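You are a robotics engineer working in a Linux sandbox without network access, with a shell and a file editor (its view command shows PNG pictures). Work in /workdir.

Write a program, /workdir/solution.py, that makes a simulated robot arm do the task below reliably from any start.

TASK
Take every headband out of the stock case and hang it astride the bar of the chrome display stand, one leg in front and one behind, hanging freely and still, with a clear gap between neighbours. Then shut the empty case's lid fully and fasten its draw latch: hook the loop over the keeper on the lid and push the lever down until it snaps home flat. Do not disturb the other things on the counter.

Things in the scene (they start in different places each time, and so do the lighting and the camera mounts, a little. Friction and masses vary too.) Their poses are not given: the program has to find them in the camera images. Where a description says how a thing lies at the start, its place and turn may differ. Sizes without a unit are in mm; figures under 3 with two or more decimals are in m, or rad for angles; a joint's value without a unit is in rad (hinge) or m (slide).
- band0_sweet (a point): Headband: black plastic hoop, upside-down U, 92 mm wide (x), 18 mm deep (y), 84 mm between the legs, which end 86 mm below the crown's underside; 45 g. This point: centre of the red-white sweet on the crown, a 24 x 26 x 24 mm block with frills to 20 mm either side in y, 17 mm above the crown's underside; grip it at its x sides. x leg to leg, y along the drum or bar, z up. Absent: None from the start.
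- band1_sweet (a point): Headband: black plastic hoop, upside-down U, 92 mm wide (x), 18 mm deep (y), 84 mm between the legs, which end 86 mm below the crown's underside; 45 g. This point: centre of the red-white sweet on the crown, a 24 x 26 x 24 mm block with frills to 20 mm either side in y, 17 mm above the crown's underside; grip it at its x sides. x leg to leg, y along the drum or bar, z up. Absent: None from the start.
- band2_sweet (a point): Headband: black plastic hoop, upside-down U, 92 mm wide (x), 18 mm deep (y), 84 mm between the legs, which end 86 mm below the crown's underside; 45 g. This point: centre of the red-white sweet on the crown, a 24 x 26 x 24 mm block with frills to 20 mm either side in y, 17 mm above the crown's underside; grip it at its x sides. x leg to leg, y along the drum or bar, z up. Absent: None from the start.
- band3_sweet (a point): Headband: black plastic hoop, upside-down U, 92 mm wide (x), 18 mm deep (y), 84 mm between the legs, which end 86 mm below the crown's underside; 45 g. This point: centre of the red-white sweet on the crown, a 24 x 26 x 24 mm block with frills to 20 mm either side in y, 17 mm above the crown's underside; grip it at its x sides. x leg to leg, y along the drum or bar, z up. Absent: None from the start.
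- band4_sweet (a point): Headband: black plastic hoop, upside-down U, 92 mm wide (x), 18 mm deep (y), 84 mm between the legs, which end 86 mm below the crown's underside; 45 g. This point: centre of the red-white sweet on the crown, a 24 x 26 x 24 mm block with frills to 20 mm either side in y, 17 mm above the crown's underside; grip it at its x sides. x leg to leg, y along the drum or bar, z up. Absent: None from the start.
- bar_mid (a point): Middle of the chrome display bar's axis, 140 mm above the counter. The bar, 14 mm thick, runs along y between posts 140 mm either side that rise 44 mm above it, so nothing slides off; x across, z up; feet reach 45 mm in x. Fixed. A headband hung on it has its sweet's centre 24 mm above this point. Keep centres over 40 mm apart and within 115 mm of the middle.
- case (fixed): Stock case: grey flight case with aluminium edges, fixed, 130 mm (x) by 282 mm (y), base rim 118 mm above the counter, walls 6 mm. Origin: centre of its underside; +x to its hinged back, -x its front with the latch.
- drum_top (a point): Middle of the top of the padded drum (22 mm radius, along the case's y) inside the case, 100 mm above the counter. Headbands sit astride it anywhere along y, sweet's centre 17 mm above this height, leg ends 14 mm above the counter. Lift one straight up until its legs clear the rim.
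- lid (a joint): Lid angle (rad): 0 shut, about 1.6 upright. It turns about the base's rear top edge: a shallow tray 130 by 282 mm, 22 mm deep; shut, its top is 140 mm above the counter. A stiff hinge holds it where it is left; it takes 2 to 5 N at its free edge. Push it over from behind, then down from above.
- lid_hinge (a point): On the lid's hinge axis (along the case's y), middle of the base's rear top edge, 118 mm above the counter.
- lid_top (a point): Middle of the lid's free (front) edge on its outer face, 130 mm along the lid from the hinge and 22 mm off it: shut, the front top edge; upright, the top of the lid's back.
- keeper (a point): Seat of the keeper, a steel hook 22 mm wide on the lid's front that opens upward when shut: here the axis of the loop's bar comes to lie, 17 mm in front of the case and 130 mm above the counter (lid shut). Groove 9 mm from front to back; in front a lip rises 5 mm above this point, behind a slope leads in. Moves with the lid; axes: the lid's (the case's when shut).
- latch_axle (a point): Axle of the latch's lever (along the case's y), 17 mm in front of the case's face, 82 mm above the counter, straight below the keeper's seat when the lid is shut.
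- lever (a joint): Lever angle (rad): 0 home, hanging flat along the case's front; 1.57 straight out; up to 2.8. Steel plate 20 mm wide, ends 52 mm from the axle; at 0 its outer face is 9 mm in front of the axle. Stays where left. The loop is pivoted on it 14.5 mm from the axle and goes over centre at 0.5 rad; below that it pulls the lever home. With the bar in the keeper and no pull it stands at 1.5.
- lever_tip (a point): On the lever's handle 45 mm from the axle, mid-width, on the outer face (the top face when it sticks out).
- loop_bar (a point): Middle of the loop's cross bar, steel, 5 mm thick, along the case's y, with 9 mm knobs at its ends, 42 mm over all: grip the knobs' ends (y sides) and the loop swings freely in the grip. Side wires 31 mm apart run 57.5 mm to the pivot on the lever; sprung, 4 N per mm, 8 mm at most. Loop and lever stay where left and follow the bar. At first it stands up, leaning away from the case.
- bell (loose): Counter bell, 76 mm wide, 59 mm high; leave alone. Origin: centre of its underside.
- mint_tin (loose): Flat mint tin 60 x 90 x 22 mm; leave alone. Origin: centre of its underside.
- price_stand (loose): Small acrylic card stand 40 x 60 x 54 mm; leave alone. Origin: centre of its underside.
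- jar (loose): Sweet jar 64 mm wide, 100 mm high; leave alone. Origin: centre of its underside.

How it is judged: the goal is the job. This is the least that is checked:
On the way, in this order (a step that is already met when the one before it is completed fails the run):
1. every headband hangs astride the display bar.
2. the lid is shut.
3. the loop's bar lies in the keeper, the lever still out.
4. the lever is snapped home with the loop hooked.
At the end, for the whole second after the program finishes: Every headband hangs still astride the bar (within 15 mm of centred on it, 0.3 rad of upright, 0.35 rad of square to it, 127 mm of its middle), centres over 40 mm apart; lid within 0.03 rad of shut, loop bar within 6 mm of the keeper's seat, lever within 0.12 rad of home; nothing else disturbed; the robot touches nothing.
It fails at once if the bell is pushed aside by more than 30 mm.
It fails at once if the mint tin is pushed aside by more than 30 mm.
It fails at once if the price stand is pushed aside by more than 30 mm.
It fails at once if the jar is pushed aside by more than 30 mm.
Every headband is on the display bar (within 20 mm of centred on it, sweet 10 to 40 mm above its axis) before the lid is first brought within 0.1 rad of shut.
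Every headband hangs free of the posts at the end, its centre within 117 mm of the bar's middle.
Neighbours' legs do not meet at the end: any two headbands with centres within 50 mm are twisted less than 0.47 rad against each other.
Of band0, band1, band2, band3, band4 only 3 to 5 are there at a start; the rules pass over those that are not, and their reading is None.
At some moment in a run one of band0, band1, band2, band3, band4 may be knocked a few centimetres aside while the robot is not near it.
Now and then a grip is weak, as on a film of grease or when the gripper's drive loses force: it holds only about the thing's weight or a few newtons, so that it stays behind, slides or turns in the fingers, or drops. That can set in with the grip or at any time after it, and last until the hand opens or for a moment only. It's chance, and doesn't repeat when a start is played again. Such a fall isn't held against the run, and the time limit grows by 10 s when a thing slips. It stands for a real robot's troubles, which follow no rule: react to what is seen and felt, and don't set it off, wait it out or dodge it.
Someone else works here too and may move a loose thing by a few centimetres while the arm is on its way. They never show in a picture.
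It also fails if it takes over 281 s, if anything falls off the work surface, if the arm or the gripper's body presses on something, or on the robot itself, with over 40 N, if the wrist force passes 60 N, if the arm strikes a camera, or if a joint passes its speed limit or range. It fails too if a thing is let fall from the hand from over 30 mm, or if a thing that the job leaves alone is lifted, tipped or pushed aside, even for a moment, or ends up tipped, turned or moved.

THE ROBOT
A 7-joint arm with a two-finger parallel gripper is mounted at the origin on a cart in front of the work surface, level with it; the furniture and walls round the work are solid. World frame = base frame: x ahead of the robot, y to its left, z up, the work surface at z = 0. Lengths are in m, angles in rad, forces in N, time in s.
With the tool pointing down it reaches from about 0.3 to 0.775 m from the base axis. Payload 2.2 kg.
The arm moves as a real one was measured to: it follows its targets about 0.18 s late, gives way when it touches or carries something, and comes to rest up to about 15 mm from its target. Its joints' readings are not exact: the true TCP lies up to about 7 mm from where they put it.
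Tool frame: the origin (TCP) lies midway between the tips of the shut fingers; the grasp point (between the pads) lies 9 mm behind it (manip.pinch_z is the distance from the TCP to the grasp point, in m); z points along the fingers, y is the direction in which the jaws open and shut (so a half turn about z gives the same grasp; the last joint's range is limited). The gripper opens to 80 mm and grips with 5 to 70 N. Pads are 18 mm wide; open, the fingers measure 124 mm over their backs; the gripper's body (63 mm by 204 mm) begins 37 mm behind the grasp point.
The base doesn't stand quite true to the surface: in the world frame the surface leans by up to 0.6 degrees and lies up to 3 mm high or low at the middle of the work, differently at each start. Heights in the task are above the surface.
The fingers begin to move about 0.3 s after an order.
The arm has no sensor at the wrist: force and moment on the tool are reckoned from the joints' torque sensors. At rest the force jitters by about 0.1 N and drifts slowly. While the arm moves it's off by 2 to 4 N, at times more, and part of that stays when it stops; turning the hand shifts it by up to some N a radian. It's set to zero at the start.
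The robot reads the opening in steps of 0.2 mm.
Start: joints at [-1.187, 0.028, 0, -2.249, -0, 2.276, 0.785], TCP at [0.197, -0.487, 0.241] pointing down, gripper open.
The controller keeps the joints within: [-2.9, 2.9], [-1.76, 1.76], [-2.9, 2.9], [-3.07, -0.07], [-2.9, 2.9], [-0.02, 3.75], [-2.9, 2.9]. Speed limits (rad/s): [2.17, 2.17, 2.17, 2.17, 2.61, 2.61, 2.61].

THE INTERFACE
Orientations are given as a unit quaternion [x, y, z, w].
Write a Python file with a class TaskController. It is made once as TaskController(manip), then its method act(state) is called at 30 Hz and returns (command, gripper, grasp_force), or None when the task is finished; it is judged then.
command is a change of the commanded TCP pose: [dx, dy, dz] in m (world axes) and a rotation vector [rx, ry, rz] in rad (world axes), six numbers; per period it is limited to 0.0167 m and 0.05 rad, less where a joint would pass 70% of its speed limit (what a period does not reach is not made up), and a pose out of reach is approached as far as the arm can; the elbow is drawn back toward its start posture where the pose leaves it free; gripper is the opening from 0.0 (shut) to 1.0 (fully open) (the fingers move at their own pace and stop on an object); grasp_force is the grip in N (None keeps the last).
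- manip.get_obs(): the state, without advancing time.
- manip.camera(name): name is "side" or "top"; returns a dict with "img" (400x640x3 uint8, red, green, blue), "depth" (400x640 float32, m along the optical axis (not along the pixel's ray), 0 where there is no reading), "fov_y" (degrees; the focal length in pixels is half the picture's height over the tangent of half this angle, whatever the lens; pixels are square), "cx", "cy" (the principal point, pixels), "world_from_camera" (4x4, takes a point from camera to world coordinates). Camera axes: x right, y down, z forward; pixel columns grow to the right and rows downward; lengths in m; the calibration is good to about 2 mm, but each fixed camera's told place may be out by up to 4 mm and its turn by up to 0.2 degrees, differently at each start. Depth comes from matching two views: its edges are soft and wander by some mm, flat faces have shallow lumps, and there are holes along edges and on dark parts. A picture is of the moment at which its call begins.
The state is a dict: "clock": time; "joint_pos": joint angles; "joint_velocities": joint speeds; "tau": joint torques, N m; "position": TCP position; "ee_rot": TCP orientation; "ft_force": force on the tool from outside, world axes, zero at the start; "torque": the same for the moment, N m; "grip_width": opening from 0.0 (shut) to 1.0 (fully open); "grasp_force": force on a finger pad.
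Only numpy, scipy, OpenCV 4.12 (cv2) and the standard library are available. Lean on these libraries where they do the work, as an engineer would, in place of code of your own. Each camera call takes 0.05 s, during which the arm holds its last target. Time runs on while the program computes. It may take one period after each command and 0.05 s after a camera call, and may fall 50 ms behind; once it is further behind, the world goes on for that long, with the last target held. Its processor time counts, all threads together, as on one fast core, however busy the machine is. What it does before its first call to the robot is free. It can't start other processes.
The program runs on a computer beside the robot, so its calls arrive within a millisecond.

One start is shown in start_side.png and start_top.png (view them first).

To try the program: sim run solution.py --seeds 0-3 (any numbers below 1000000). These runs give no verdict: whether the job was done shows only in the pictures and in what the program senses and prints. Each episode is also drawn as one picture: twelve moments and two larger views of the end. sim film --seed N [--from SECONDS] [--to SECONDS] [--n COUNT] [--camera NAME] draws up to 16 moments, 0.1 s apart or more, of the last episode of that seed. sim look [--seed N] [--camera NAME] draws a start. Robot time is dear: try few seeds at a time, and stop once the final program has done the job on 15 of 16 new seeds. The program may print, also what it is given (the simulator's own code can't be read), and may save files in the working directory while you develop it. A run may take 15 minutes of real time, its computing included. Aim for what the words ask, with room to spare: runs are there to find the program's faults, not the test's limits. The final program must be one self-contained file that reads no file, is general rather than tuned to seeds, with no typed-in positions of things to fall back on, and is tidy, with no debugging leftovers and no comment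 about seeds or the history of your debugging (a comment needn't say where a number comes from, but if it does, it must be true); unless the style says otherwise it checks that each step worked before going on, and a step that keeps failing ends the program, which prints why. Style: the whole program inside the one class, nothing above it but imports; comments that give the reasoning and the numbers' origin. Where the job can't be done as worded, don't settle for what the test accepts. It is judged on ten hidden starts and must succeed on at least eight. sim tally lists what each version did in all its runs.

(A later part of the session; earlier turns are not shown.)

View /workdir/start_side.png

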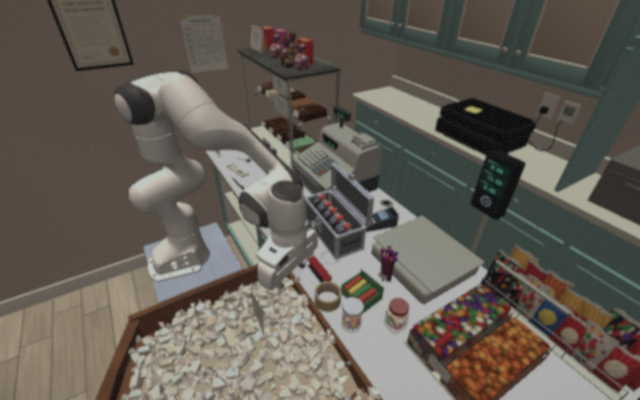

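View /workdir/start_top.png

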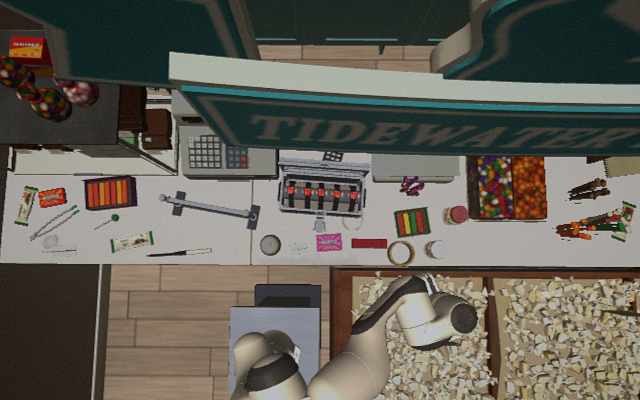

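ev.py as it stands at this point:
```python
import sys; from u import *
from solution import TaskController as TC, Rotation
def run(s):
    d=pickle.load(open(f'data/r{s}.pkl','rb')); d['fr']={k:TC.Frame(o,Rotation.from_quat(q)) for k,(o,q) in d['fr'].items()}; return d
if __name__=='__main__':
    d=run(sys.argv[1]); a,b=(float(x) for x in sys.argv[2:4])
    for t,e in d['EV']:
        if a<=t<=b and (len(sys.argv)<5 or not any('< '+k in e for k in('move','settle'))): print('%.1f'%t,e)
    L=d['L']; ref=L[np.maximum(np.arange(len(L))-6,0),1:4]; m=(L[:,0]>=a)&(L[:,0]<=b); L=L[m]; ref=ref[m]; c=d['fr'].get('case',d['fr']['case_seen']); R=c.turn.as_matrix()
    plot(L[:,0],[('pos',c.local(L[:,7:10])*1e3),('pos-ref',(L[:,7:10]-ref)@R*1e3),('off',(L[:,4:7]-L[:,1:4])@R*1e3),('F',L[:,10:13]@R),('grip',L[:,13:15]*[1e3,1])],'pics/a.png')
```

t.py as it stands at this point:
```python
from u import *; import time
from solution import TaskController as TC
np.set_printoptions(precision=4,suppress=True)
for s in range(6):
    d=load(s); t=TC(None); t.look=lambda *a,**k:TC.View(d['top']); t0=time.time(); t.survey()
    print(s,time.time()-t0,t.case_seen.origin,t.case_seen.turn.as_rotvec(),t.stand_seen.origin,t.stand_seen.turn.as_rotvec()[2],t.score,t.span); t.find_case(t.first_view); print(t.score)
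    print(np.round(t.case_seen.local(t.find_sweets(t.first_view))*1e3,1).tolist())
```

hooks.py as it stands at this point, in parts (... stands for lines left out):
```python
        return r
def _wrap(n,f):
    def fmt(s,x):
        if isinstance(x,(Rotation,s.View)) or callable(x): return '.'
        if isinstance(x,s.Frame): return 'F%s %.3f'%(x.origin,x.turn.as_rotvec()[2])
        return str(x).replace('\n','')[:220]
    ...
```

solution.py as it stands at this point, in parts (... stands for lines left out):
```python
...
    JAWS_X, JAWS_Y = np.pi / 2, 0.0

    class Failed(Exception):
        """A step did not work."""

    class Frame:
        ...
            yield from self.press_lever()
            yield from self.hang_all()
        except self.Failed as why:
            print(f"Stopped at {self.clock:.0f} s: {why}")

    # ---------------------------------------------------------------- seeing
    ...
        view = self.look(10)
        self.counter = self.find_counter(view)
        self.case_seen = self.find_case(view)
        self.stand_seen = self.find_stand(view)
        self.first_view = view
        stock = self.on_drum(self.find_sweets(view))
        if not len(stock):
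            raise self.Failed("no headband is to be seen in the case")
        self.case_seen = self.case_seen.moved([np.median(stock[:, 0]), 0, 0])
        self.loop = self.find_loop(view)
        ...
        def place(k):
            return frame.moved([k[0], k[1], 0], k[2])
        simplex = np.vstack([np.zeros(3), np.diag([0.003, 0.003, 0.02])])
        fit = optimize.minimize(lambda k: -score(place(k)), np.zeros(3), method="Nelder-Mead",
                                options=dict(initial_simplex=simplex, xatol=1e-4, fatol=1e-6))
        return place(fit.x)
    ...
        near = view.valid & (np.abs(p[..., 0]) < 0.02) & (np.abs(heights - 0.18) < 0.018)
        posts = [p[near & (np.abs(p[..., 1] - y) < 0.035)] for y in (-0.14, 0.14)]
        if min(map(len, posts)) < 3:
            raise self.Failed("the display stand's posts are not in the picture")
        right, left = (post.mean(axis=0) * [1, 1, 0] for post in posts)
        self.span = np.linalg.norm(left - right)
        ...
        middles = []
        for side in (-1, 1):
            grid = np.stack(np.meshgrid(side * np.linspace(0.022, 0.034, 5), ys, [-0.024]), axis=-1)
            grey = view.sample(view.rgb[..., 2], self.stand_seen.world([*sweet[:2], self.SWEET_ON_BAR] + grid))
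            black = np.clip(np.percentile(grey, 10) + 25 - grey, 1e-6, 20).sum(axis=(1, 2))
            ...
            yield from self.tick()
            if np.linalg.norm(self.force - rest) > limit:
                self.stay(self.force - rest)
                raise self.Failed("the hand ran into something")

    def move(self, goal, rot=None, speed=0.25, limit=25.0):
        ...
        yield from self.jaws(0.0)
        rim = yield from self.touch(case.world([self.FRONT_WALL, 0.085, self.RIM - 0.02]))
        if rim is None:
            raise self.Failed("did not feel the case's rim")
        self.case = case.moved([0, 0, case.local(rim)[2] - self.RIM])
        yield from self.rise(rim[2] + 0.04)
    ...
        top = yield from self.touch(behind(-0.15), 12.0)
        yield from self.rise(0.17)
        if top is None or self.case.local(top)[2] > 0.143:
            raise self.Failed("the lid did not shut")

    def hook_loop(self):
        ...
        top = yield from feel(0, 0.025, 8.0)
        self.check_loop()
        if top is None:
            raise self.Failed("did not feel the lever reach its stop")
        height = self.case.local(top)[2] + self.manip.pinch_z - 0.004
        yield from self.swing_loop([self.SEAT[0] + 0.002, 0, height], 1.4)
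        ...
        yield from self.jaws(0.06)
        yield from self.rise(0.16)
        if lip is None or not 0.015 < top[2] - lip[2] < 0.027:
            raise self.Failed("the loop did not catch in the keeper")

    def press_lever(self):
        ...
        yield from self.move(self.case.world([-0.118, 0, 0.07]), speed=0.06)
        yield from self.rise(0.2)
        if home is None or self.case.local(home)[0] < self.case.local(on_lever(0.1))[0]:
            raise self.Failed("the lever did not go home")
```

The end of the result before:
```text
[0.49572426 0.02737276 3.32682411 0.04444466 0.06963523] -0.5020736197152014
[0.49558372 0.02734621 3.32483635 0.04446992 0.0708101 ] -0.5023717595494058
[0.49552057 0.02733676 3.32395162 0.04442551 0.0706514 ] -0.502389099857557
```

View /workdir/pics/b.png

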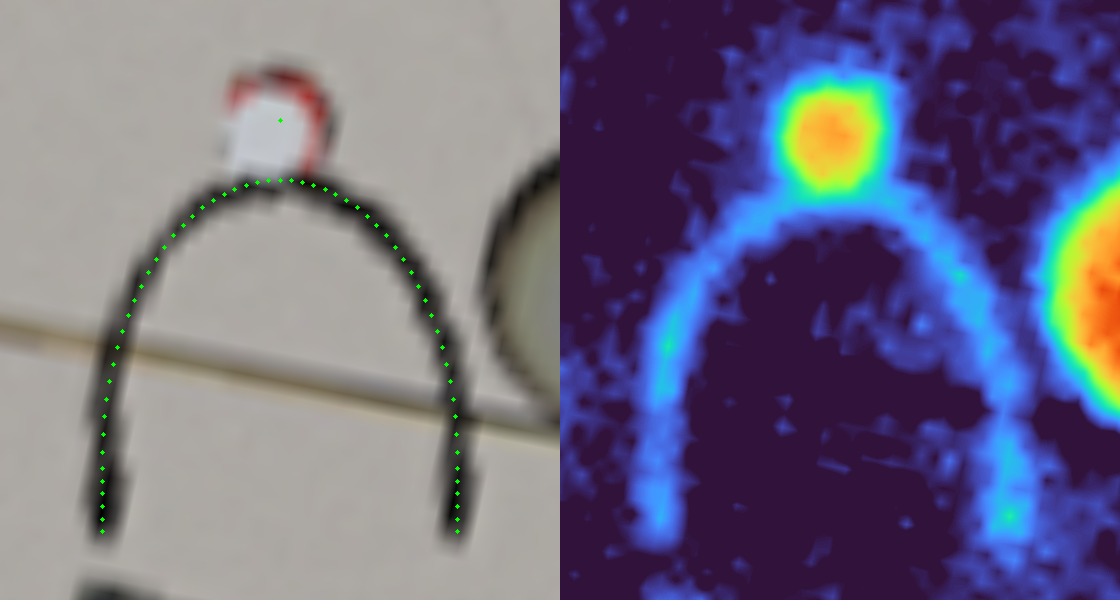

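```bash
cd /workdir; cp solution.py data/v1.py; cat > solution.py <<'E'
from collections import deque

import cv2
import numpy as np
from scipy import interpolate, ndimage, optimize
from scipy.spatial.transform import Rotation


class TaskController:
    """Hang the headbands on the display bar, then shut and latch the case.

    The top camera (3.4 mm a pixel) finds everything. Its told pose and the arm's readings can
    together be out by over 10 mm, so the case and the stand are also felt with the fingers, and
    each has two frames: `*_seen` for reading pictures and the felt one for moving.

    Every step is a generator that yields one command per period and raises Failed if it did not
    work. Units are m, rad, N and s.
    """

    DT = 1 / 30
    STROKE = 0.080

    # From the task's description, in the case's or the stand's frame.
    RIM = 0.118
    LID_TOP = 0.140
    FRONT_WALL, END_WALL = -0.062, 0.138    # middles of the 6 mm walls
    HINGE = np.array([0.065, 0.0, 0.118])
    SEAT = np.array([-0.082, 0.0, 0.130])
    AXLE = np.array([-0.082, 0.0, 0.082])
    CRANK, WIRE, KNOBS = 0.0145, 0.0575, 0.042
    BAR = 0.140
    SWEET = 0.024
    SWEET_ON_DRUM, SWEET_ON_BAR = 0.117, 0.164

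    # Height of a carried sweet: the legs, which end 103 mm lower, clear the rim by 34 mm and the
    # hand's body, 37 mm higher, clears the keeper on the upright lid by about 20 mm.
    CARRY = 0.255
    # Turn of the hand in a frame that makes the jaws shut along that frame's x or y.
    JAWS_X, JAWS_Y = np.pi / 2, 0.0
    # Places near the base at which the arm hides neither the case nor the stand. The first is on
    # the way between the two; from the second the counter between them shows as well.
    LOOKOUT, FAR_LOOKOUT = np.array([0.31, 0.0, 0.28]), np.array([0.24, -0.32, 0.28])

    class Failed(Exception):
        """A step did not work."""

    class Frame:
        """A pose in the world."""

        def __init__(self, origin, turn):
            self.origin, self.turn = np.array(origin, float), turn

        def world(self, p):
            return np.asarray(p) @ self.turn.as_matrix().T + self.origin

        def local(self, p):
            return (np.asarray(p) - self.origin) @ self.turn.as_matrix()

        def moved(self, shift, yaw=0.0):
            return type(self)(self.world(shift), self.turn * Rotation.from_euler("z", yaw))

        def tool(self, jaws, lean=0.0):
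            """The hand pointing down, turned by `jaws`, its wrist leaning toward -x by `lean`."""
            return self.turn * Rotation.from_euler("YZX", [-lean, jaws, np.pi])

    class View:
        """Several shots from one camera, averaged to cut the noise and fill the depth's holes."""

        def __init__(self, shots):
            first = shots[0]
            rows, cols = first["depth"].shape
            self.pose = np.asarray(first["world_from_camera"])
            self.focal = rows / 2 / np.tan(np.radians(first["fov_y"]) / 2)
            self.centre = np.array([first["cx"], first["cy"]])
            self.images = [s["img"] for s in shots]
            self.rgb = np.mean(self.images, axis=0, dtype=np.float32)
            count = sum((s["depth"] > 0).astype(np.float32) for s in shots)
            depth = sum(s["depth"] for s in shots) / np.maximum(count, 1)
            self.valid = count > 0
            pixels = np.dstack(np.meshgrid(np.arange(cols), np.arange(rows)))
            self.points = self.pose[:3, 3] + self.ray(pixels) * depth[..., None]

        def ray(self, pixel):
            return (pixel - self.centre) / self.focal @ self.pose[:3, :2].T + self.pose[:3, 2]

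        def sample(self, image, points):
            """The image's values at the pixels on which the world points fall."""
            q = (points - self.pose[:3, 3]) @ self.pose[:3, :3]
            pixel = q[..., :2] / q[..., 2:] * self.focal + self.centre
            return ndimage.map_coordinates(image, [pixel[..., 1], pixel[..., 0]], order=1, output=float)

        def heights(self, counter):
            return np.where(self.valid, counter.local(self.points)[..., 2], 0.0)

    class Plan:
        """The greatest height in each 5 mm cell of the counter, NaN where no point fell."""

        CELL, CORNER, SHAPE = 0.005, np.array([-0.2, -1.1]), (260, 440)

        def __init__(self, points):
            self.top = np.full(self.SHAPE, np.nan)
            np.fmax.at(self.top, self.cells(points), points[:, 2])

        def cells(self, p):
            index = np.rint((p[..., :2] - self.CORNER) / self.CELL).astype(int)
            return tuple(np.moveaxis(np.clip(index, 0, np.subtract(self.SHAPE, 1)), -1, 0))

    def __init__(self, manip):
        self.manip = manip
        self.opening, self.grip_force = self.STROKE, 30.0
        self.carrying = False
        self.forces = deque(maxlen=3)
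        self.script = self.run()

    def act(self, state):
        self.clock = state["clock"]
        self.pos = np.array(state["position"])
        self.rot = Rotation.from_quat(state["ee_rot"])
        self.width = state["grip_width"] * self.STROKE
        self.forces.append(np.array(state["ft_force"]))
        self.force = np.mean(self.forces, axis=0)
        return next(self.script, None)

    # ---------------------------------------------------------------- the job

    def run(self):
        self.start_servo()
        try:
            self.survey()
            yield from self.attempt(self.feel_case)
            yield from self.attempt(self.lay_loop_down, moves_loop=True)
            yield from self.attempt(self.open_lid_wide)
            yield from self.attempt(self.feel_bar)
            yield from self.hang_all()
            yield from self.attempt(self.shut_lid)
            yield from self.attempt(self.hook_loop, moves_loop=True)
            yield from self.attempt(self.press_lever)
            yield from self.hang_all()      # puts right a headband that was knocked meanwhile
            # The depth picture's edges wander by some mm, hence the wide margin.
            if abs(self.find_loop(self.look(8))[0] - self.SEAT[0]) > 0.009:
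                raise self.Failed("the lever is home but the loop is not in the keeper")
            print(f"Done at {self.clock:.0f} s: {len(self.slots)} headbands hung, case latched")
        except self.Failed as why:
            print(f"Stopped at {self.clock:.0f} s: {why}")

    def attempt(self, step, moves_loop=False):
        """Run a step, up to three times."""
        for tries_left in (2, 1, 0):
            try:
                return (yield from step())
            except self.Failed as why:
                yield from self.recover(why, tries_left)
                if moves_loop:
                    self.loop = self.find_loop(self.look(8))

    def recover(self, why, tries_left):
        """Let go and get clear. A headband still in the jaws is first lowered until it rests."""
        if self.carrying and self.width > 0.002:
            yield from self.touch(self.goal * [1, 1, 0], speed=0.03)
        yield from self.release(max(self.width + 0.010, 0.040))
        yield from self.step_back()
        if not tries_left:
            raise self.Failed(f"{why}, and trying again did not help")
        print(f"Trying again at {self.clock:.0f} s: {why}")

    # ---------------------------------------------------------------- seeing

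    def look(self, shots, camera="top"):
        return self.View([self.manip.camera(camera) for _ in range(shots)])

    def survey(self):
        view = self.first_view = self.look(10)
        self.counter = self.find_counter(view)
        self.case_seen = self.find_case(view)
        self.stand_seen = self.find_stand(view)
        stock = self.on_drum(self.find_sweets(view))
        if not len(stock):
            raise self.Failed("no headband is to be seen in the case")
        # The rim's fit lies about 3 mm too far forward; the sweets mark the middle better.
        self.case_seen = self.case_seen.moved([np.median(stock[:, 0]), 0, 0])
        self.loop = self.find_loop(view)
        # Five headbands hang 51 mm apart (over 40 is asked) within 102 mm of the middle (115).
        reach = min(0.102, 0.035 * (len(stock) - 1))
        self.slots = np.linspace(-reach, reach, len(stock))

    @staticmethod
    def in_reach(p):
        return (p[..., 0] > 0.25) & (np.hypot(p[..., 0], p[..., 1]) < 0.80)

    @staticmethod
    def grid(xs, ys, zs):
        return np.stack(np.meshgrid(xs, ys, zs, indexing="ij"), axis=-1)

    @staticmethod
    def lines(*segments):
        """Points about 4 mm apart along the segments."""
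        return np.vstack([np.linspace(a, b, int(np.linalg.norm(np.subtract(a, b)) / 0.004) + 1)
                          for a, b in segments])

    def find_counter(self, view):
        """Robust plane through the points near z = 0."""
        p = view.points[view.valid & self.in_reach(view.points)]
        p = p[np.abs(p[:, 2]) < 0.02][::4]
        rows = np.c_[p[:, :2], np.ones(len(p))]
        a, b, c = optimize.least_squares(lambda k: rows @ k - p[:, 2], [0, 0, np.median(p[:, 2])],
                                         loss="cauchy", f_scale=0.0015).x
        return self.Frame([0, 0, c], Rotation.from_rotvec([b, -a, 0]))

    def match_plan(self, points, solid, empty, name, max_yaw=1.2):
        """The frame in which, seen from above, the points best cover `solid` and miss `empty`."""
        plan = self.Plan(self.counter.local(points[self.in_reach(points)]))
        covered = np.isfinite(plan.top).astype(np.float32)
        half = int(np.linalg.norm(np.vstack([solid, empty]), axis=1).max() / plan.CELL) + 1
        best, frame = 0.5, None     # a perfect match scores 1
        for yaw in np.arange(-max_yaw, max_yaw, 1.2 / half):
            kernel = np.zeros((2 * half + 1,) * 2, np.float32)
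            turn = Rotation.from_euler("z", yaw).as_matrix()[:2, :2]
            for part, sign in ((solid, 1), (empty, -1)):
                cells = np.rint(part @ turn.T / plan.CELL).astype(int) + half
                np.add.at(kernel, tuple(cells.T), sign / len(part))
            _, score, _, (j, i) = cv2.minMaxLoc(cv2.filter2D(covered, -1, kernel))
            if score > best:
                best = score
                frame = self.counter.moved([*(plan.CORNER + plan.CELL * np.array([i, j])), 0], yaw)
        if frame is None:
            raise self.Failed(f"cannot find {name}")
        return frame

    @staticmethod
    def refine(frame, score):
        """Shift and turn the frame on the counter to the nearest peak of the score."""
        def place(k):
            return frame.moved([k[0], k[1], 0], k[2])
        simplex = np.vstack([np.zeros(3), np.diag([0.003, 0.003, 0.02])])
        fit = optimize.minimize(lambda k: -score(place(k)), np.zeros(3), method="Nelder-Mead",
                                options=dict(initial_simplex=simplex, xatol=1e-4, fatol=1e-6))
        return place(fit.x)

    def find_case(self, view):
        """By the drum and the rim's front and ends; the back merges with the lid."""
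        def outline(grow):
            x, y = self.FRONT_WALL - grow, self.END_WALL + grow
            return self.lines(((0.04, -y), (x, -y)), ((x, -y), (x, y)), ((x, y), (0.04, y)))
        heights = view.heights(self.counter)
        drum = self.lines(*(((x, -0.13), (x, 0.13)) for x in (-0.008, 0.008)))
        gap = self.lines(((-0.045, -0.12), (-0.045, 0.12)))
        rough = self.match_plan(view.points[(heights > 0.08) & (heights < 0.14)],
                                np.vstack([outline(0), drum]), np.vstack([outline(0.015), gap]), "the case")
        capped = np.minimum(heights, 0.11)

        def level(frame, grow):
            return view.sample(capped, frame.world(np.insert(outline(grow), 2, self.RIM, 1))).mean()
        return self.refine(rough, lambda frame: level(frame, 0) - 0.5 * level(frame, 0.012))

    def find_stand(self, view):
        """A thin high line away from the case; the tops of its two posts give the pose."""
        heights = view.heights(self.counter)
        off_case = (np.abs(self.case_seen.local(view.points)[..., :2]) > 0.16).any(axis=2)
        bar = self.lines(((0, -0.145), (0, 0.145)))
        around = self.lines(*(((x, -0.15), (x, 0.15)) for x in (-0.025, 0.025)),
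                            *(((0, 0.16 * s), (0, 0.19 * s)) for s in (-1, 1)))
        rough = self.match_plan(view.points[off_case & (heights > 0.12) & (heights < 0.20)],
                                bar, around, "the display stand")
        p = rough.local(view.points)
        tops = (np.abs(p[..., 0]) < 0.02) & (np.abs(heights - 0.18) < 0.018)
        posts = [p[tops & (np.abs(p[..., 1] - y) < 0.035)] for y in (-0.14, 0.14)]
        if min(map(len, posts)) < 3:
            raise self.Failed("cannot find the display stand's posts")
        right, left = (post.mean(axis=0) * [1, 1, 0] for post in posts)
        return rough.moved((left + right) / 2, np.arctan2(right[0] - left[0], left[1] - right[1]))

    def find_sweets(self, view):
        """Centres of the red (not pink) patches of about a sweet's size, which is 55 pixels."""
        r, g, b = np.moveaxis(view.rgb, 2, 0)
        labels, _ = ndimage.label((r > 1.45 * g) & (r > 1.45 * b) & (r > 70) & (b < g + 0.12 * r))
        heights = view.heights(self.counter)
        eye = self.counter.local(view.pose[:3, 3])
        sweets = []
        for n, box in enumerate(ndimage.find_objects(labels), 1):
            blob = ndimage.binary_fill_holes(labels[box] == n)
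            if not 18 <= blob.sum() <= 130:
                continue
            pixel = np.add(ndimage.center_of_mass(blob), [box[0].start, box[1].start])[::-1]
            ray = self.counter.turn.inv().apply(view.ray(pixel))
            top = np.percentile(heights[box][blob], 70)
            # Some of the block's side shows too, so the patch's middle lies a little below its top.
            x, y, _ = eye + ray * (top - 0.008 - eye[2]) / ray[2]
            sweets.append([x, y, top - self.SWEET / 2])
        return self.counter.world(np.reshape(sweets, (-1, 3)))

    def on_drum(self, sweets):
        """Those on the drum, in the case's frame and in order of y."""
        p = self.case_seen.local(sweets)
        p = p[(np.abs(p - [0, 0, self.SWEET_ON_DRUM]) < [0.035, 0.135, 0.018]).all(axis=1)]
        return p[np.argsort(p[:, 1])]

    def on_bar(self, sweets):
        """Those on the bar, in the stand's frame and in order of y."""
        p = self.stand_seen.local(sweets)
        p = p[(np.abs(p - [0, 0, self.SWEET_ON_BAR]) < [0.03, 0.14, 0.018]).all(axis=1)]
        return p[np.argsort(p[:, 1])]

    def find_loop(self, view):
        """The loop's bar in the case's frame.

        It is too thin for a true depth reading. Its knobs make a bump on either side of the lever,
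        which gives x; the lever plate's slope and the linkage then give the height.
        """
        heights = view.heights(self.counter)

        def profile(xs, ys, z):
            return view.sample(heights, self.case_seen.world(self.grid(xs, ys, [z]))).mean(axis=(1, 2))
        xs, knob = np.arange(-0.152, -0.078, 0.001), np.linspace(0.015, 0.022, 5)
        both = np.sqrt(np.abs(profile(xs, knob, 0.12) * profile(xs, -knob, 0.12)))
        x = xs[np.argmax(ndimage.gaussian_filter1d(both, 2))]
        # Sticking straight out, the plate's face is about 90 mm high. The bar may blur into one of
        # the two readings and raise it, so the lower one counts.
        out = np.array([0.020, 0.027])
        plate = profile(self.AXLE[0] - out, [-0.004, 0, 0.004], 0.1)
        lever = np.pi / 2 + np.clip(np.arctan2(plate - 0.090, out).min(), -0.5, 1.2)
        pivot = self.AXLE - self.CRANK * np.array([np.sin(lever - 0.5), 0, np.cos(lever - 0.5)])
        return np.array([x, 0, pivot[2] + np.sqrt(max(self.WIRE ** 2 - (x - pivot[0]) ** 2, 0.02 ** 2))])

    def see_twist(self, view, sweet):
        """A hung headband's turn from square, by where its two black shoulders lie along the bar."""
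        ys = np.linspace(-0.022, 0.022, 45)
        middles = []
        for side in (-1, 1):
            spots = self.grid(side * np.linspace(0.022, 0.034, 5), ys, [self.BAR]) + [*sweet[:2], 0]
            grey = view.sample(view.rgb[..., 2], self.stand_seen.world(spots))
            black = np.clip(np.percentile(grey, 10) + 25 - grey, 1e-6, 20).sum(axis=(0, 2))
            middles.append(np.average(ys, weights=black))
        return np.arctan2(middles[1] - middles[0], 0.056)

    def see_swing(self, view, sweet):
        """Roughly how far a hung headband's legs moved between the view's shots.

        The area their four edges sweep in a brightness profile, less 10 grey levels of noise.
        """
        spots = self.grid(np.arange(-0.07, 0.07, 0.001), [-0.004, 0, 0.004], [-0.095, -0.085])
        spots = self.stand_seen.world(sweet + spots)
        rows = np.array([view.sample(img[..., 1], spots).mean(axis=(1, 2)) for img in view.images])
        return 0.001 * np.maximum(np.ptp(rows, axis=0) - 10, 0).sum() / np.ptp(rows) / 4

    def see_redness(self, view, sweet):
        """The red in the picture round a sweet in the case."""
        across = np.linspace(-0.02, 0.02, 11)
        redness = np.maximum(view.rgb[..., 0] - 1.4 * view.rgb[..., 1], 0)
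        return view.sample(redness, self.case_seen.world(sweet + self.grid(across, across, [0.0])))

    @staticmethod
    def hoop(angle, grow=0.0):
        """Points of a lying hoop about its sweet, legs toward -y: half an ellipse, 44 by 70 mm."""
        return np.c_[(0.044 + grow) * np.sin(angle), (0.070 + grow) * np.cos(angle) - 0.085]

    def find_fallen(self, view):
        """The frame of a headband lying flat: a low U that is darker than the counter was at first."""
        def outline(grow):
            ends = self.lines(*(((x, -0.085), (x, -0.103)) for x in (-0.044 - grow, 0.044 + grow)))
            return np.vstack([self.hoop(np.linspace(-np.pi / 2, np.pi / 2, 45), grow), ends])
        darker = np.clip(1 - view.rgb[..., 0] / (self.first_view.rgb[..., 0] + 1), 0, 1)
        low = view.valid & (np.abs(view.heights(self.counter)) < 0.03)
        rough = self.match_plan(view.points[low & (darker > 0.35)], outline(0),
                                np.vstack([outline(-0.012), outline(0.012)]),
                                "the missing headband lying flat on the counter", np.pi)
        darker = ndimage.gaussian_filter(darker, 0.8)
        middle = np.insert(outline(0), 2, 0.014, 1)
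        return self.refine(rough, lambda frame: view.sample(darker, frame.world(middle)).mean())

    # ---------------------------------------------------------------- moving

    def start_servo(self):
        self.goal, self.goal_rot = self.pos.copy(), self.rot    # where the TCP should be
        self.sent, self.sent_rot = self.pos.copy(), self.rot    # the sum of the commands
        self.trail = deque(maxlen=7)                            # 0.2 s of goals: the arm's lag
        self.error, self.trim, self.boost = np.zeros((3, 6))
        self.unloaded = self.force                              # the force reading in free air

    @property
    def load(self):
        return self.force - self.unloaded

    def tick(self, servo=True):
        """Send one command: the goal plus a PID correction for the arm's friction and give.

        The arm oscillates at P = 1.5, I = 6, D = 0.2, so the gains stay well below those.
        """
        self.trail.append((self.goal, self.goal_rot))
        due, due_rot = self.trail[0]
        error = np.r_[np.clip(due - self.pos, -0.01, 0.01),
                      np.clip((due_rot * self.rot.inv()).as_rotvec(), -0.04, 0.04)]
        if servo:
            growth, load = 4.0 * self.DT * error, self.load
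            if np.linalg.norm(load) > 10:   # never wind up against something solid
                growth[:3] -= load * min(growth[:3] @ load, 0) / (load @ load)
                growth[3:] = 0
            self.trim += growth
            self.boost = 0.7 * error + 0.06 * (error - self.error) / self.DT
        self.error = error
        extra = self.trim + self.boost
        step = self.goal + extra[:3] - self.sent
        turn = (Rotation.from_rotvec(extra[3:]) * self.goal_rot * self.sent_rot.inv()).as_rotvec()
        # Just inside the limits per period, beyond which a part of the command would be lost.
        step /= max(1, np.linalg.norm(step) / 0.0165)
        turn /= max(1, np.linalg.norm(turn) / 0.049)
        self.sent, self.sent_rot = self.sent + step, Rotation.from_rotvec(turn) * self.sent_rot
        yield np.r_[step, turn], min(self.opening / self.STROKE, 1.0), self.grip_force

    def wait(self, seconds, servo=True):
        for _ in range(round(seconds / self.DT)):
            yield from self.tick(servo)

    def sweep(self, path, seconds, rot=None, limit=None):
        """Follow path(0..1) with a soft start and stop; fail if the load passes the limit.

        Without a limit the way is taken to be free, and the force's zero, which shifts as the hand
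        turns, is followed slowly.
        """
        start_rot = self.goal_rot
        turn = np.zeros(3) if rot is None else (rot * start_rot.inv()).as_rotvec()
        seconds = max(seconds, np.linalg.norm(turn) / 0.8)
        for t in np.linspace(0, 1, int(seconds / self.DT) + 2)[1:]:
            s = t * t * (3 - 2 * t)
            self.goal = path(s)
            self.goal_rot = Rotation.from_rotvec(s * turn) * start_rot
            yield from self.tick()
            if limit is None:
                self.unloaded = self.unloaded + np.clip(0.1 * self.load, -0.2, 0.2)
            if np.linalg.norm(self.load) > (limit or 18.0):
                yield from self.ease()
                raise self.Failed("the hand ran into something")

    def move(self, goal, rot=None, speed=0.22, limit=None):
        """Go straight to the goal at this mean speed, accelerating at 0.7 m/s^2 at most."""
        start = self.goal
        length = np.linalg.norm(goal - start)
        seconds = max(length / speed, np.sqrt(6 * length / 0.7))
        yield from self.sweep(lambda s: start + s * (goal - start), seconds, rot, limit)

    def settle(self, tolerance, seconds=1.5):
        calm = 0
        for _ in range(round(seconds / self.DT)):
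            yield from self.tick()
            calm = calm + 1 if np.linalg.norm(self.goal - self.pos) < tolerance else 0
            if calm >= 3:
                return

    def ease(self):
        """Give way to the load until it is lost in the reading's error (4 N), and stay there."""
        for _ in range(30):
            if np.linalg.norm(self.load) < 4.5:
                break
            # The arm gives about 2 mm per N, so this sheds a tenth of the load each period.
            self.trim[:3] += np.clip(0.00018 * self.load, -0.004, 0.004)
            yield from self.tick(servo=False)
        self.trim[:3] += self.goal - self.pos + self.boost[:3]
        self.boost[:3] = self.error[:3] = 0
        self.goal = self.pos.copy()
        self.trail.clear()

    def touch(self, goal, force=7.0, speed=0.02):
        """Creep toward the goal; return where this force resisted, or None if nothing did."""
        start = self.goal
        length = np.linalg.norm(goal - start)
        ahead = (goal - start) / length
        contact = None
        for s in np.arange(0, length + 0.02, speed * self.DT):
            self.goal = start + ahead * s
            yield from self.tick()
            if -self.load @ ahead > force or np.linalg.norm(self.load) > 25:
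                contact = self.pos.copy()
            if contact is not None or (self.pos - start) @ ahead > length:
                break
        yield from self.ease()
        return contact

    def rise(self, height):
        """Draw back along the fingers until the TCP is this high."""
        axis = self.goal_rot.apply([0, 0, 1])
        goal = self.goal + axis / axis[2] * max(height - self.goal[2], 0)
        yield from self.move(goal, speed=0.12, limit=30.0)

    def step_back(self, place=LOOKOUT):
        yield from self.rise(0.23)
        yield from self.move(place, self.counter.tool(self.JAWS_X - 0.2))
        yield from self.wait(0.15)

    def grasp_pose(self, frame, point, jaws, lean=0.0):
        """The TCP's place and turn that put the grasp point on a point of the frame."""
        rot = frame.tool(jaws, lean)
        return frame.world(point) + rot.apply([0, 0, self.manip.pinch_z]), rot

    def jaws(self, opening, force=30.0, servo=True):
        """Order an opening and wait until the fingers, which start 0.3 s late, have stopped."""
        self.opening, self.grip_force = opening, force
        yield from self.wait(0.35, servo)
        widths = deque(maxlen=5)
        for _ in range(60):
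            yield from self.tick(servo)
            widths.append(self.width)
            if abs(self.width - opening) < 0.001 or (len(widths) == 5 and np.ptp(widths) < 0.0003):
                return

    def release(self, opening):
        self.carrying = False
        yield from self.jaws(opening)

    def check_grip(self, size, name):
        if abs(self.width - size) > min(0.004, 0.6 * size):
            raise self.Failed(f"the {name} is not in the jaws (they are {self.width * 1000:.0f} mm apart)")

    # ---------------------------------------------------------------- feeling

    def pinch(self, frame, spot, jaws, thickness, name):
        """Shut the jaws on a fixed part. The soft arm is drawn to its middle; return that place."""
        self.opening = thickness + 0.034
        above = frame.world(np.add(spot, [0, 0, 0.035]))
        yield from self.move(above, frame.tool(jaws))
        yield from self.settle(0.003, 0.7)
        yield from self.move(frame.world(spot), speed=0.04, limit=12.0)
        yield from self.settle(0.002, 0.7)
        yield from self.jaws(0.0, 45.0, servo=False)
        found = frame.local(self.pos)
        yield from self.ease()
        self.check_grip(thickness, name)
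        yield from self.jaws(thickness + 0.020)
        yield from self.rise(above[2])
        return found

    def feel_edge(self, frame, x, z, *part):
        """Correct the frame's x and turn by pinching, at two places, a part that runs along its y."""
        a = yield from self.pinch(frame, [x, -0.085, z], *part)
        b = yield from self.pinch(frame, [x, 0.085, z], *part)
        return frame.moved([(a[0] + b[0]) / 2 - x, 0, 0], np.arctan2(a[0] - b[0], b[1] - a[1]))

    def feel_case(self):
        """The front wall gives x and the turn, its rim z. The loop will give y."""
        jaws = -self.JAWS_X     # the nearer of the two turns from the start posture
        yield from self.move(self.case_seen.world([-0.09, -0.09, 0.24]), self.case_seen.tool(jaws + 0.6))
        case = yield from self.feel_edge(self.case_seen, self.FRONT_WALL, self.RIM - 0.014,
                                         jaws, 0.006, "case's wall")
        self.opening = 0.0
        yield from self.move(case.world([self.FRONT_WALL, 0.085, self.RIM + 0.016]))
        yield from self.jaws(0.0)
        rim = yield from self.touch(case.world([self.FRONT_WALL, 0.085, self.RIM - 0.016]))
        if rim is None:
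            raise self.Failed("did not feel the case's rim")
        self.case = case.moved([0, 0, case.local(rim)[2] - self.RIM])
        yield from self.rise(rim[2] + 0.04)

    def feel_bar(self):
        """The bar gives x and the turn; for y and z the case's correction is near enough."""
        stand = self.as_felt(self.stand_seen)
        yield from self.move(stand.world([0, -0.085, 0.24]), stand.tool(self.JAWS_X))
        self.stand = yield from self.feel_edge(stand, 0.0, self.BAR - self.manip.pinch_z,
                                               self.JAWS_X, 0.014, "display bar")

    def as_felt(self, seen):
        return self.Frame(seen.origin + self.case.origin - self.case_seen.origin, seen.turn)

    # ---------------------------------------------------------------- headbands

    def hang_all(self):
        """Look, do what is most needed, and look again, until all hang right and still."""
        tries_left, waited, shifts = 5, 0.0, 0
        yield from self.step_back()
        while True:
            # Six shots span half of a headband's swing.
            side, view = self.look(1, "side"), self.look(6)
            sweets = self.find_sweets(view)
            stock, hung = self.on_drum(sweets), self.on_bar(sweets)
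            if len(stock) + len(hung) > len(self.slots):
                raise self.Failed("there are more headbands than were counted at the start")
            shift = self.plan_shift(view, hung)
            shifts += shift is not None
            if shifts > 6:
                raise self.Failed("the headbands will not hang straight and apart")
            try:
                # The bar is filled from its far end, so that no headband passes over another.
                if shift is not None:
                    yield from self.shift_on_bar(*shift)
                elif len(stock):
                    offset = yield from self.take_from_drum(stock[-1], side)
                    yield from self.hang(self.slots[-1 - len(hung)] - offset)
                elif len(hung) < len(self.slots):
                    yield from self.take_from_counter()
                    yield from self.hang(self.slots[-1 - len(hung)])
                elif max(self.see_swing(view, sweet) for sweet in hung) > 0.0003:
                    # A swing too small for plan_shift dies down by itself.
                    if waited > 30:
                        raise self.Failed("a headband keeps swinging")
                    waited += 1.5
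                    yield from self.wait(1.0)
                else:
                    return
                yield from self.step_back()
            except self.Failed as why:
                yield from self.recover(why, tries_left)
                tries_left -= 1

    def plan_shift(self, view, hung):
        """The hung headband that most needs hanging afresh, its twist and its slot; or None.

        The limits on offset and twist are under half of what the task allows.
        """
        free = len(self.slots) - len(hung)
        slots, places = self.slots[free:], np.r_[self.slots[:free], hung[:, 1]]
        astray = np.abs(hung[:, 1] - slots)
        if np.abs(places).max() > 0.111 or (np.diff(places) < 0.045).any():
            faults = astray / 0.003
        else:
            faults = [max(abs(sweet[0]) / 0.007, abs(self.see_twist(view, sweet)) / 0.15,
                          self.see_swing(view, sweet) / 0.004) for sweet in hung]
        if max(faults, default=0) <= 1:
            return None
        i = int(np.argmax(faults))
        # A neighbour that is in the way goes first.
        way = 1 if slots[i] > hung[i, 1] else -1
        while 0 <= i + way < len(hung) and way * (hung[i + way, 1] - slots[i]) < 0.042:
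            i += way
        return hung[i], self.see_twist(view, hung[i]), slots[i]

    def grip_sweet(self):
        yield from self.jaws(0.0, 40.0)
        self.check_grip(self.SWEET, "sweet")
        self.carrying = True

    def take_from_drum(self, sweet, side_view):
        """Lift a headband out; return how far along y its sweet sits from the grasp point.

        With the jaws along x the hand's body reaches 102 mm back, but the lid stands only 75 mm
        behind the drum. So the hand leans forward, and opens just enough for the rear finger to pass
        the sweet while the front finger's back passes the rim. The table gives that pose for a
        sweet tipped forward, upright and tipped back.
        """
        x, lean, self.opening = (np.interp(sweet[0], [-0.025, 0.0, 0.015], row) for row in
                                 ([-0.025, -0.0075, 0.0025], [0.16, 0.36, 0.48], [0.038, 0.047, 0.067]))
        y = np.clip(sweet[1], -0.114, 0.114)    # keeps the body inside the lid's side walls

        def pose(x, z, lean):
            return self.grasp_pose(self.case, [x, y, z], self.JAWS_X, lean)
        yield from self.move(*pose(-0.05, 0.215, lean))
        # The arm now hides the sweet from above, but the side camera shows if it has been moved.
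        before, now = self.see_redness(side_view, sweet), self.see_redness(self.look(1, "side"), sweet)
        if np.abs(now - before).sum() > 0.4 * before.sum() + 50:
            raise self.Failed("the headband was moved")
        yield from self.move(*pose(x - 0.001, 0.140, lean), speed=0.08, limit=15.0)
        yield from self.settle(0.003, 0.5)
        yield from self.move(*pose(x, self.SWEET_ON_DRUM + 0.001, lean), speed=0.018, limit=12.0)
        yield from self.settle(0.002, 0.6)
        # Loose jaws tip the headband forward round the drum until it is square to the leaning hand
        # with its legs midway between the walls.
        self.opening, self.grip_force = 0.030, 8.0
        yield from self.move(*pose(-0.017, self.SWEET_ON_DRUM + 0.001, 0.26), speed=0.012, limit=15.0)
        yield from self.grip_sweet()
        yield from self.move(*pose(-0.021, self.CARRY, 0.26), speed=0.09, limit=15.0)
        self.check_grip(self.SWEET, "sweet")
        return sweet[1] - y

    def over_bar(self, y, height, x=0.0, twist=0.0):
        return self.grasp_pose(self.stand, [x, y, height], self.JAWS_X + twist)

    def hang(self, slot):
        """Carry along the drum and then along the bar, the near post passing between the legs.

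        That keeps the headband away from the loose things at the counter's front.
        """
        end, rot = self.over_bar(slot, self.CARRY)
        corners = [self.goal, self.grasp_pose(self.case, [-0.02, 0.16, self.CARRY], self.JAWS_X)[0],
                   self.over_bar(-0.16, self.CARRY)[0], end]
        points = np.pad(self.lines(*zip(corners, corners[1:])), ((10, 10), (0, 0)), "edge")
        points = ndimage.gaussian_filter1d(points, 5, axis=0, truncate=2)   # rounds the corners
        path = interpolate.make_interp_spline(np.linspace(0, 1, len(points)), points, k=1)
        yield from self.sweep(path, 0.004 * len(points) / 0.18, rot)
        self.check_grip(self.SWEET, "sweet")
        yield from self.move(*self.over_bar(slot, self.SWEET_ON_BAR + 0.016), speed=0.08, limit=15.0)
        yield from self.set_down(slot)

    def set_down(self, slot):
        """Let go only once the bar is felt, so that the headband neither falls nor swings."""
        yield from self.settle(0.002, 0.5)
        self.check_grip(self.SWEET, "sweet")
        if (yield from self.touch(self.over_bar(slot, self.SWEET_ON_BAR - 0.014)[0], 6.0)) is None:
            raise self.Failed("did not feel the bar under the headband")
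        yield from self.release(0.05)

    def shift_on_bar(self, sweet, twist, slot):
        x, y, _ = sweet
        lifted = self.SWEET_ON_BAR + 0.014
        self.opening = 0.055
        yield from self.move(*self.over_bar(y, 0.23, x, twist))
        yield from self.move(*self.over_bar(y, self.SWEET_ON_BAR + 0.002, x, twist), speed=0.05, limit=12.0)
        yield from self.settle(0.002)
        yield from self.grip_sweet()
        yield from self.move(*self.over_bar(y, lifted), speed=0.02, limit=15.0)
        yield from self.move(*self.over_bar(slot, lifted), speed=0.05, limit=12.0)
        yield from self.set_down(slot)

    # ---------------------------------------------------------------- a dropped headband

    def take_from_counter(self):
        """Pick up a headband that lies flat, first moving it if the hand has no room at its sweet."""
        for _ in range(3):
            yield from self.step_back(self.FAR_LOOKOUT)
            view = self.look(6)
            band = self.find_fallen(view)
            plan = self.plan_obstacles(view, band)
            yield from self.step_back()
            if self.hand_fits(plan, band):
                break
            yield from self.move_fallen(*self.plan_clear_place(plan, band))
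        else:
            raise self.Failed("the dropped headband cannot be got into the open")
        jaws = self.nearer_jaws(band)
        # It rests on a frill, so the sweet's middle is about 19 mm high.
        yield from self.reach_down(self.as_felt(band), 0.019, jaws, 0.046)
        yield from self.grip_sweet()
        yield from self.step_back()
        yield from self.turn_upright(jaws + self.JAWS_X)

    def nearer_jaws(self, frame):
        """Of the two turns with the jaws along the frame's x, that nearer the last joint's middle."""
        middle = self.counter.tool(np.pi / 4).inv()
        return min((self.JAWS_X, -self.JAWS_X), key=lambda jaws: (frame.tool(jaws) * middle).magnitude())

    def plan_obstacles(self, view, band):
        """Heights of all but the headband, grown by 10 mm; what cannot be seen counts as high."""
        p = self.counter.local(view.points)
        own = (np.abs(band.local(view.points) - [0, -0.043, 0]) < [0.055, 0.068, 0.045]).all(axis=2)
        p[own, 2] = np.minimum(p[own, 2], self.first_view.heights(self.counter)[own])
        plan = self.Plan(p[view.valid & (p[..., 2] < 0.8)])     # the sign overhead is not in the way
        distance, nearest = ndimage.distance_transform_edt(np.isnan(plan.top), return_indices=True)
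        top = np.where(distance > 4, 1.0, plan.top[tuple(nearest)])
        plan.top = cv2.dilate(top, cv2.getStructuringElement(cv2.MORPH_ELLIPSE, (5, 5)))
        return plan

    def heights_under(self, plan, frame, half_x, half_y):
        area = self.grid(np.linspace(-half_x, half_x, 15), np.linspace(-half_y, half_y, 9), [0.0])
        return plan.top[plan.cells(self.counter.local(frame.world(area)))]

    def hand_fits(self, plan, frame):
        """Is there room at the counter for the fingers, the body and the wrist, jaws along x?"""
        return all(self.heights_under(plan, frame, half_x, half_y).max() < height for half_x, half_y, height
                   in ((0.035, 0.008, 0.012), (0.100, 0.028, 0.025), (0.070, 0.070, 0.150)))

    def plan_clear_place(self, plan, band):
        """A spot on the hoop that the hand can get at, and where to take that spot."""
        grips = [([*self.hoop(a)[0], 0], np.arctan2(-0.070 * np.sin(a), 0.044 * np.cos(a)))
                 for a in (1.1, -1.1, 0.8, -0.8, 1.5, -1.5)]
        grips = [grip for grip in grips if self.hand_fits(plan, band.moved(*grip))]
        shifts = self.grid(*[np.arange(-0.3, 0.3, 0.02)] * 2, [0.0]).reshape(-1, 3)
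        radius = np.linalg.norm(band.world(shifts), axis=1)
        for shift in sorted(shifts[(radius > 0.38) & (radius < 0.68)], key=np.linalg.norm) if grips else ():
            if self.heights_under(plan, band.moved(shift), 0.025, 0.025).max() > 0.012:
                continue
            for yaw in (0.0, 0.45, -0.45, 0.9, -0.9):
                place = band.moved(shift, yaw)
                bare = np.abs(self.heights_under(plan, place.moved([0, -0.045, 0]), 0.048, 0.06)).max() < 0.008
                if bare and self.heights_under(plan, place, 0.11, 0.04).max() < 0.025 and self.hand_fits(plan, place):
                    for grip in grips:
                        if self.hand_fits(plan, place.moved(*grip)):
                            return band.moved(*grip), place.moved(*grip)
        raise self.Failed("the hand has no room to pick up the dropped headband")

    def reach_down(self, frame, height, jaws, opening):
        self.opening = opening
        yield from self.move(*self.grasp_pose(frame, [0, 0, 0.24], jaws))
        yield from self.move(*self.grasp_pose(frame, [0, 0, 0.06], jaws), speed=0.1, limit=12.0)
        yield from self.settle(0.002, 0.5)
        yield from self.move(*self.grasp_pose(frame, [0, 0, height], jaws), speed=0.03, limit=12.0)
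        yield from self.settle(0.0015, 0.7)

    def move_fallen(self, start, end):
        jaws, end = self.nearer_jaws(start), self.as_felt(end)
        yield from self.reach_down(self.as_felt(start), 0.016, jaws, 0.030)
        yield from self.jaws(0.0, 40.0)
        self.check_grip(0.005, "hoop")
        self.carrying = True
        yield from self.rise(0.23)
        yield from self.move(*self.grasp_pose(end, [0, 0, 0.24], jaws))
        yield from self.move(*self.grasp_pose(end, [0, 0, 0.04], jaws), speed=0.1, limit=12.0)
        yield from self.touch(end.origin)
        yield from self.release(0.030)

    def turn_upright(self, jaws):
        """Swing a headband that sticks out level from the fingers down until it hangs from them.

        The hand tips its legs 0.8 rad down, steeply enough for them to slide, and wipes them against
        the case's front beside the latch, while a light grip lets the sweet turn between the pads.
        """
        def pose(x, z, lean=0.0):
            return self.grasp_pose(self.case, [x, 0.085, z], jaws, lean)
        self.check_grip(self.SWEET, "sweet")
        yield from self.move(*pose(-0.150, 0.25, -0.8))
        yield from self.move(*pose(-0.150, 0.17, -0.8), speed=0.08, limit=15.0)
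        self.grip_force = 8.0
        yield from self.move(*pose(-0.125, 0.175, -0.8), speed=0.03, limit=15.0)
        # The hoop is 18 mm deep, so it lies flat on the wall with its middle 9 mm in front.
        yield from self.move(*pose(-0.075, 0.19), speed=0.02, limit=15.0)
        yield from self.settle(0.0015)
        yield from self.grip_sweet()
        yield from self.move(*pose(-0.090, self.CARRY), speed=0.08, limit=15.0)
        yield from self.move(self.goal, self.case.tool(self.JAWS_X))

    # ---------------------------------------------------------------- lid

    def open_lid_wide(self):
        """Push the lid back to its stop, near 1.7 rad, to make room for the hand."""
        self.opening = 0.0
        yield from self.move(self.case.world([0.0, 0.05, 0.236]), self.case.tool(self.JAWS_Y))
        yield from self.move(self.case.world([0.035, 0.05, 0.236]))
        stop = yield from self.touch(self.case.world([0.11, 0.05, 0.234]), 13.0, 0.03)
        yield from self.move(self.case.world([0.0, 0.06, 0.26]))
        if stop is None or self.case.local(stop)[0] < 0.058:
            raise self.Failed("did not feel the lid reach its stop")

    def shut_lid(self):
        """The shut fingers' front edge follows the lid's outer face, 14 mm from its free edge."""
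        def behind(angle):
            c, s = np.cos(angle), np.sin(angle)
            return self.case.world(self.HINGE + [-0.116 * c + 0.022 * s + 0.009, 0.04, 0.116 * s + 0.022 * c])
        first, last = 1.85, 0.12
        spare = np.array([0, 0, 0.004])     # at first, to keep the hand's body off the keeper
        self.opening = 0.0
        yield from self.move(self.case.world([0, 0.04, 0.285]), self.case.tool(self.JAWS_Y))
        yield from self.move(np.r_[behind(first)[:2], self.goal[2]])
        yield from self.move(behind(first) + spare, speed=0.06, limit=15.0)
        yield from self.sweep(lambda s: behind(first + s * (last - first)) + (1 - s) * spare, 4.0, limit=20.0)
        top = yield from self.touch(behind(-0.15), 12.0)
        yield from self.rise(0.17)
        # 3 mm at the fingers is 0.026 rad of the lid.
        if top is None or self.case.local(top)[2] > self.LID_TOP + 0.003:
            raise self.Failed("the lid did not shut")

    # ---------------------------------------------------------------- latch

    def grip_loop(self):
        """Take the knobs' ends, lightly enough for the loop to swing in the grip."""
        spot, rot = self.grasp_pose(self.case, self.loop, self.JAWS_Y)
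        self.opening = 0.074
        yield from self.move(np.r_[spot[:2], 0.165], rot)
        yield from self.move(spot, speed=0.035, limit=12.0)
        yield from self.settle(0.001)
        yield from self.jaws(0.0, 22.0, servo=False)
        yield from self.ease()
        self.check_grip(self.KNOBS, "loop")

    def swing_loop(self, target, seconds):
        """Lead the held bar to the target along a spiral round the loop's usual pivot."""
        pivot = self.AXLE + [-0.013, 0, -0.005]
        start = self.case.local(self.goal) + [0, 0, self.manip.pinch_z]
        first, last = (np.array([np.hypot(x, z), np.arctan2(x, z)]) for x, _, z in (start - pivot, target - pivot))

        def path(s):
            radius, angle = first + s * (last - first)
            bar = pivot + [radius * np.sin(angle), start[1], radius * np.cos(angle)]
            return self.grasp_pose(self.case, bar, self.JAWS_Y)[0]
        yield from self.sweep(path, seconds, limit=20.0)
        yield from self.settle(0.0015, 0.8)
        self.check_grip(self.KNOBS, "loop")

    def lay_loop_down(self):
        """Swing the loop out, below where the leaning hand's body will pass (118 mm)."""
        yield from self.grip_loop()
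        # The loop cannot move sideways, so it has drawn the hand to the case's middle.
        self.case = self.case.moved([0, self.case.local(self.pos)[1], 0])
        yield from self.swing_loop(self.AXLE + [-0.060, 0, 0.024], 1.2)
        self.loop = self.case.local(self.pos) * [1, 0, 1] + [0, 0, self.manip.pinch_z]
        yield from self.release(0.06)
        yield from self.rise(0.17)

    def hook_loop(self):
        """Lift the bar to the lever's stop, swing it over the lip and lower it into the groove.

        At the stop the bar is 19 mm above the seat and it needs 7.5 mm to pass the lip, so feeling
        the stop sets the height wherever the knobs sit on the pads.
        """
        def feel(x, z, force):
            return self.touch(self.goal + self.case.turn.apply([x, 0, z]), force, 0.012)
        yield from self.grip_loop()
        if self.loop[0] < self.SEAT[0] - 0.022:
            yield from self.swing_loop(self.SEAT + [-0.022, 0, 0.005], 1.8)
        top = yield from feel(0, 0.028, 8.0)
        self.check_grip(self.KNOBS, "loop")
        if top is None:
            raise self.Failed("did not feel the lever reach its stop")
        height = self.case.local(top)[2] + self.manip.pinch_z - 0.004
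        yield from self.swing_loop(np.array([self.SEAT[0] + 0.002, 0, height]), 1.4)
        yield from feel(0, -0.024, 8.0)                 # onto the slope behind the groove
        yield from feel(-0.008, -0.012, 12.0)           # down the slope
        lip = yield from feel(-0.010, -0.004, 9.0)      # hooked, it cannot be pulled forward
        self.check_grip(self.KNOBS, "loop")
        if lip is None or not 0.015 < top[2] - lip[2] < 0.027:
            raise self.Failed("the loop did not catch in the keeper")
        yield from self.release(0.06)
        yield from self.rise(0.16)

    def press_lever(self):
        """Push the lever round with the shut fingers, 41 mm from its axle, and feel that it is flat.

        This lean keeps the hand's body off the keeper; much more and the elbow swings round.
        """
        lean = 0.28

        def on_lever(angle):
            c, s = np.cos(angle), np.sin(angle)
            out = 0.009 + 0.009 * abs(np.cos(angle + lean))     # the plate's face, the fingertip's corner
            return self.case.world(self.AXLE + [-0.041 * s - out * c, 0, -0.041 * c + out * s])
        first, last = 1.7, 0.25     # below 0.5 the loop pulls it home
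        self.opening = 0.0
        yield from self.move(self.case.world([-0.128, 0, 0.15]), self.case.tool(self.JAWS_Y, lean))
        yield from self.jaws(0.0)
        yield from self.move(on_lever(first), speed=0.05, limit=15.0)
        yield from self.sweep(lambda s: on_lever(first + s * (last - first)), 3.0, limit=30.0)
        yield from self.wait(0.3)
        home = yield from self.touch(self.goal + self.case.turn.apply([0.02, 0, 0]), 8.0, 0.015)
        yield from self.move(self.case.world([-0.118, 0, 0.07]), speed=0.06)
        if home is None or self.case.local(home)[0] < self.case.local(on_lever(last))[0]:
            raise self.Failed("the lever did not go home")
E
python3 - <<'E'
h=open('hooks.py').read()
h=h.replace("s.joints,","st['joint_pos'],").replace("'sweep')","'sweep','ease')").replace("isinstance(x,(Rotation,s.View))","isinstance(x,(Rotation,s.View,s.Plan))")
open('hooks.py','w').write(h)
E
cat > t.py <<'E'
from ev import *; import time
np.set_printoptions(precision=4,suppress=True)
for s,ks in(('d4',(4,7,10,13)),('d0',(10,13))):
    d=run(s); t=TC(None); t.look=lambda *a,**k:TC.View([d['PICS'][0][3]]); t.survey(); print(t.case_seen.origin-d['fr']['case_seen'].origin,t.stand_seen.origin-d['fr']['stand_seen'].origin,t.loop)
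    for k in ks:
        v=TC.View([d['PICS'][k][3]]); t0=time.time()
        try:
            b=t.find_fallen(v); p=t.plan_obstacles(v,b); print(k,b.origin,b.turn.as_rotvec()[2],t.hand_fits(p,b),time.time()-t0)
            print([(f.origin,f.turn.as_rotvec()[2]) for f in t.plan_clear_place(p,b)],time.time()-t0)
        except TC.Failed as e: print(k,e)
E
python3 t.py
```

```text
[-0. -0.  0.] [0. 0. 0.] [-0.114   0.      0.1326]
4 cannot find the missing headband lying flat on the counter
7 [ 0.4951  0.0271 -0.0004] -2.9606669820026594 False 1.3403522968292236
7 the hand has no room to pick up the dropped headband
10 [ 0.4945  0.0258 -0.0004] -2.934209685858128 False 1.364133596420288
10 the hand has no room to pick up the dropped headband
13 [ 0.4717  0.0131 -0.0003] 3.051722604766799 False 1.3935232162475586
13 the hand has no room to pick up the dropped headband
[-0. -0. -0.] [0. 0. 0.] [-0.132  0.     0.116]
10 cannot find the missing headband lying flat on the counter
13 [ 0.4158  0.0622 -0.0002] 0.9335259004365004 False 1.4245989322662354
13 the hand has no room to pick up the dropped headband
```

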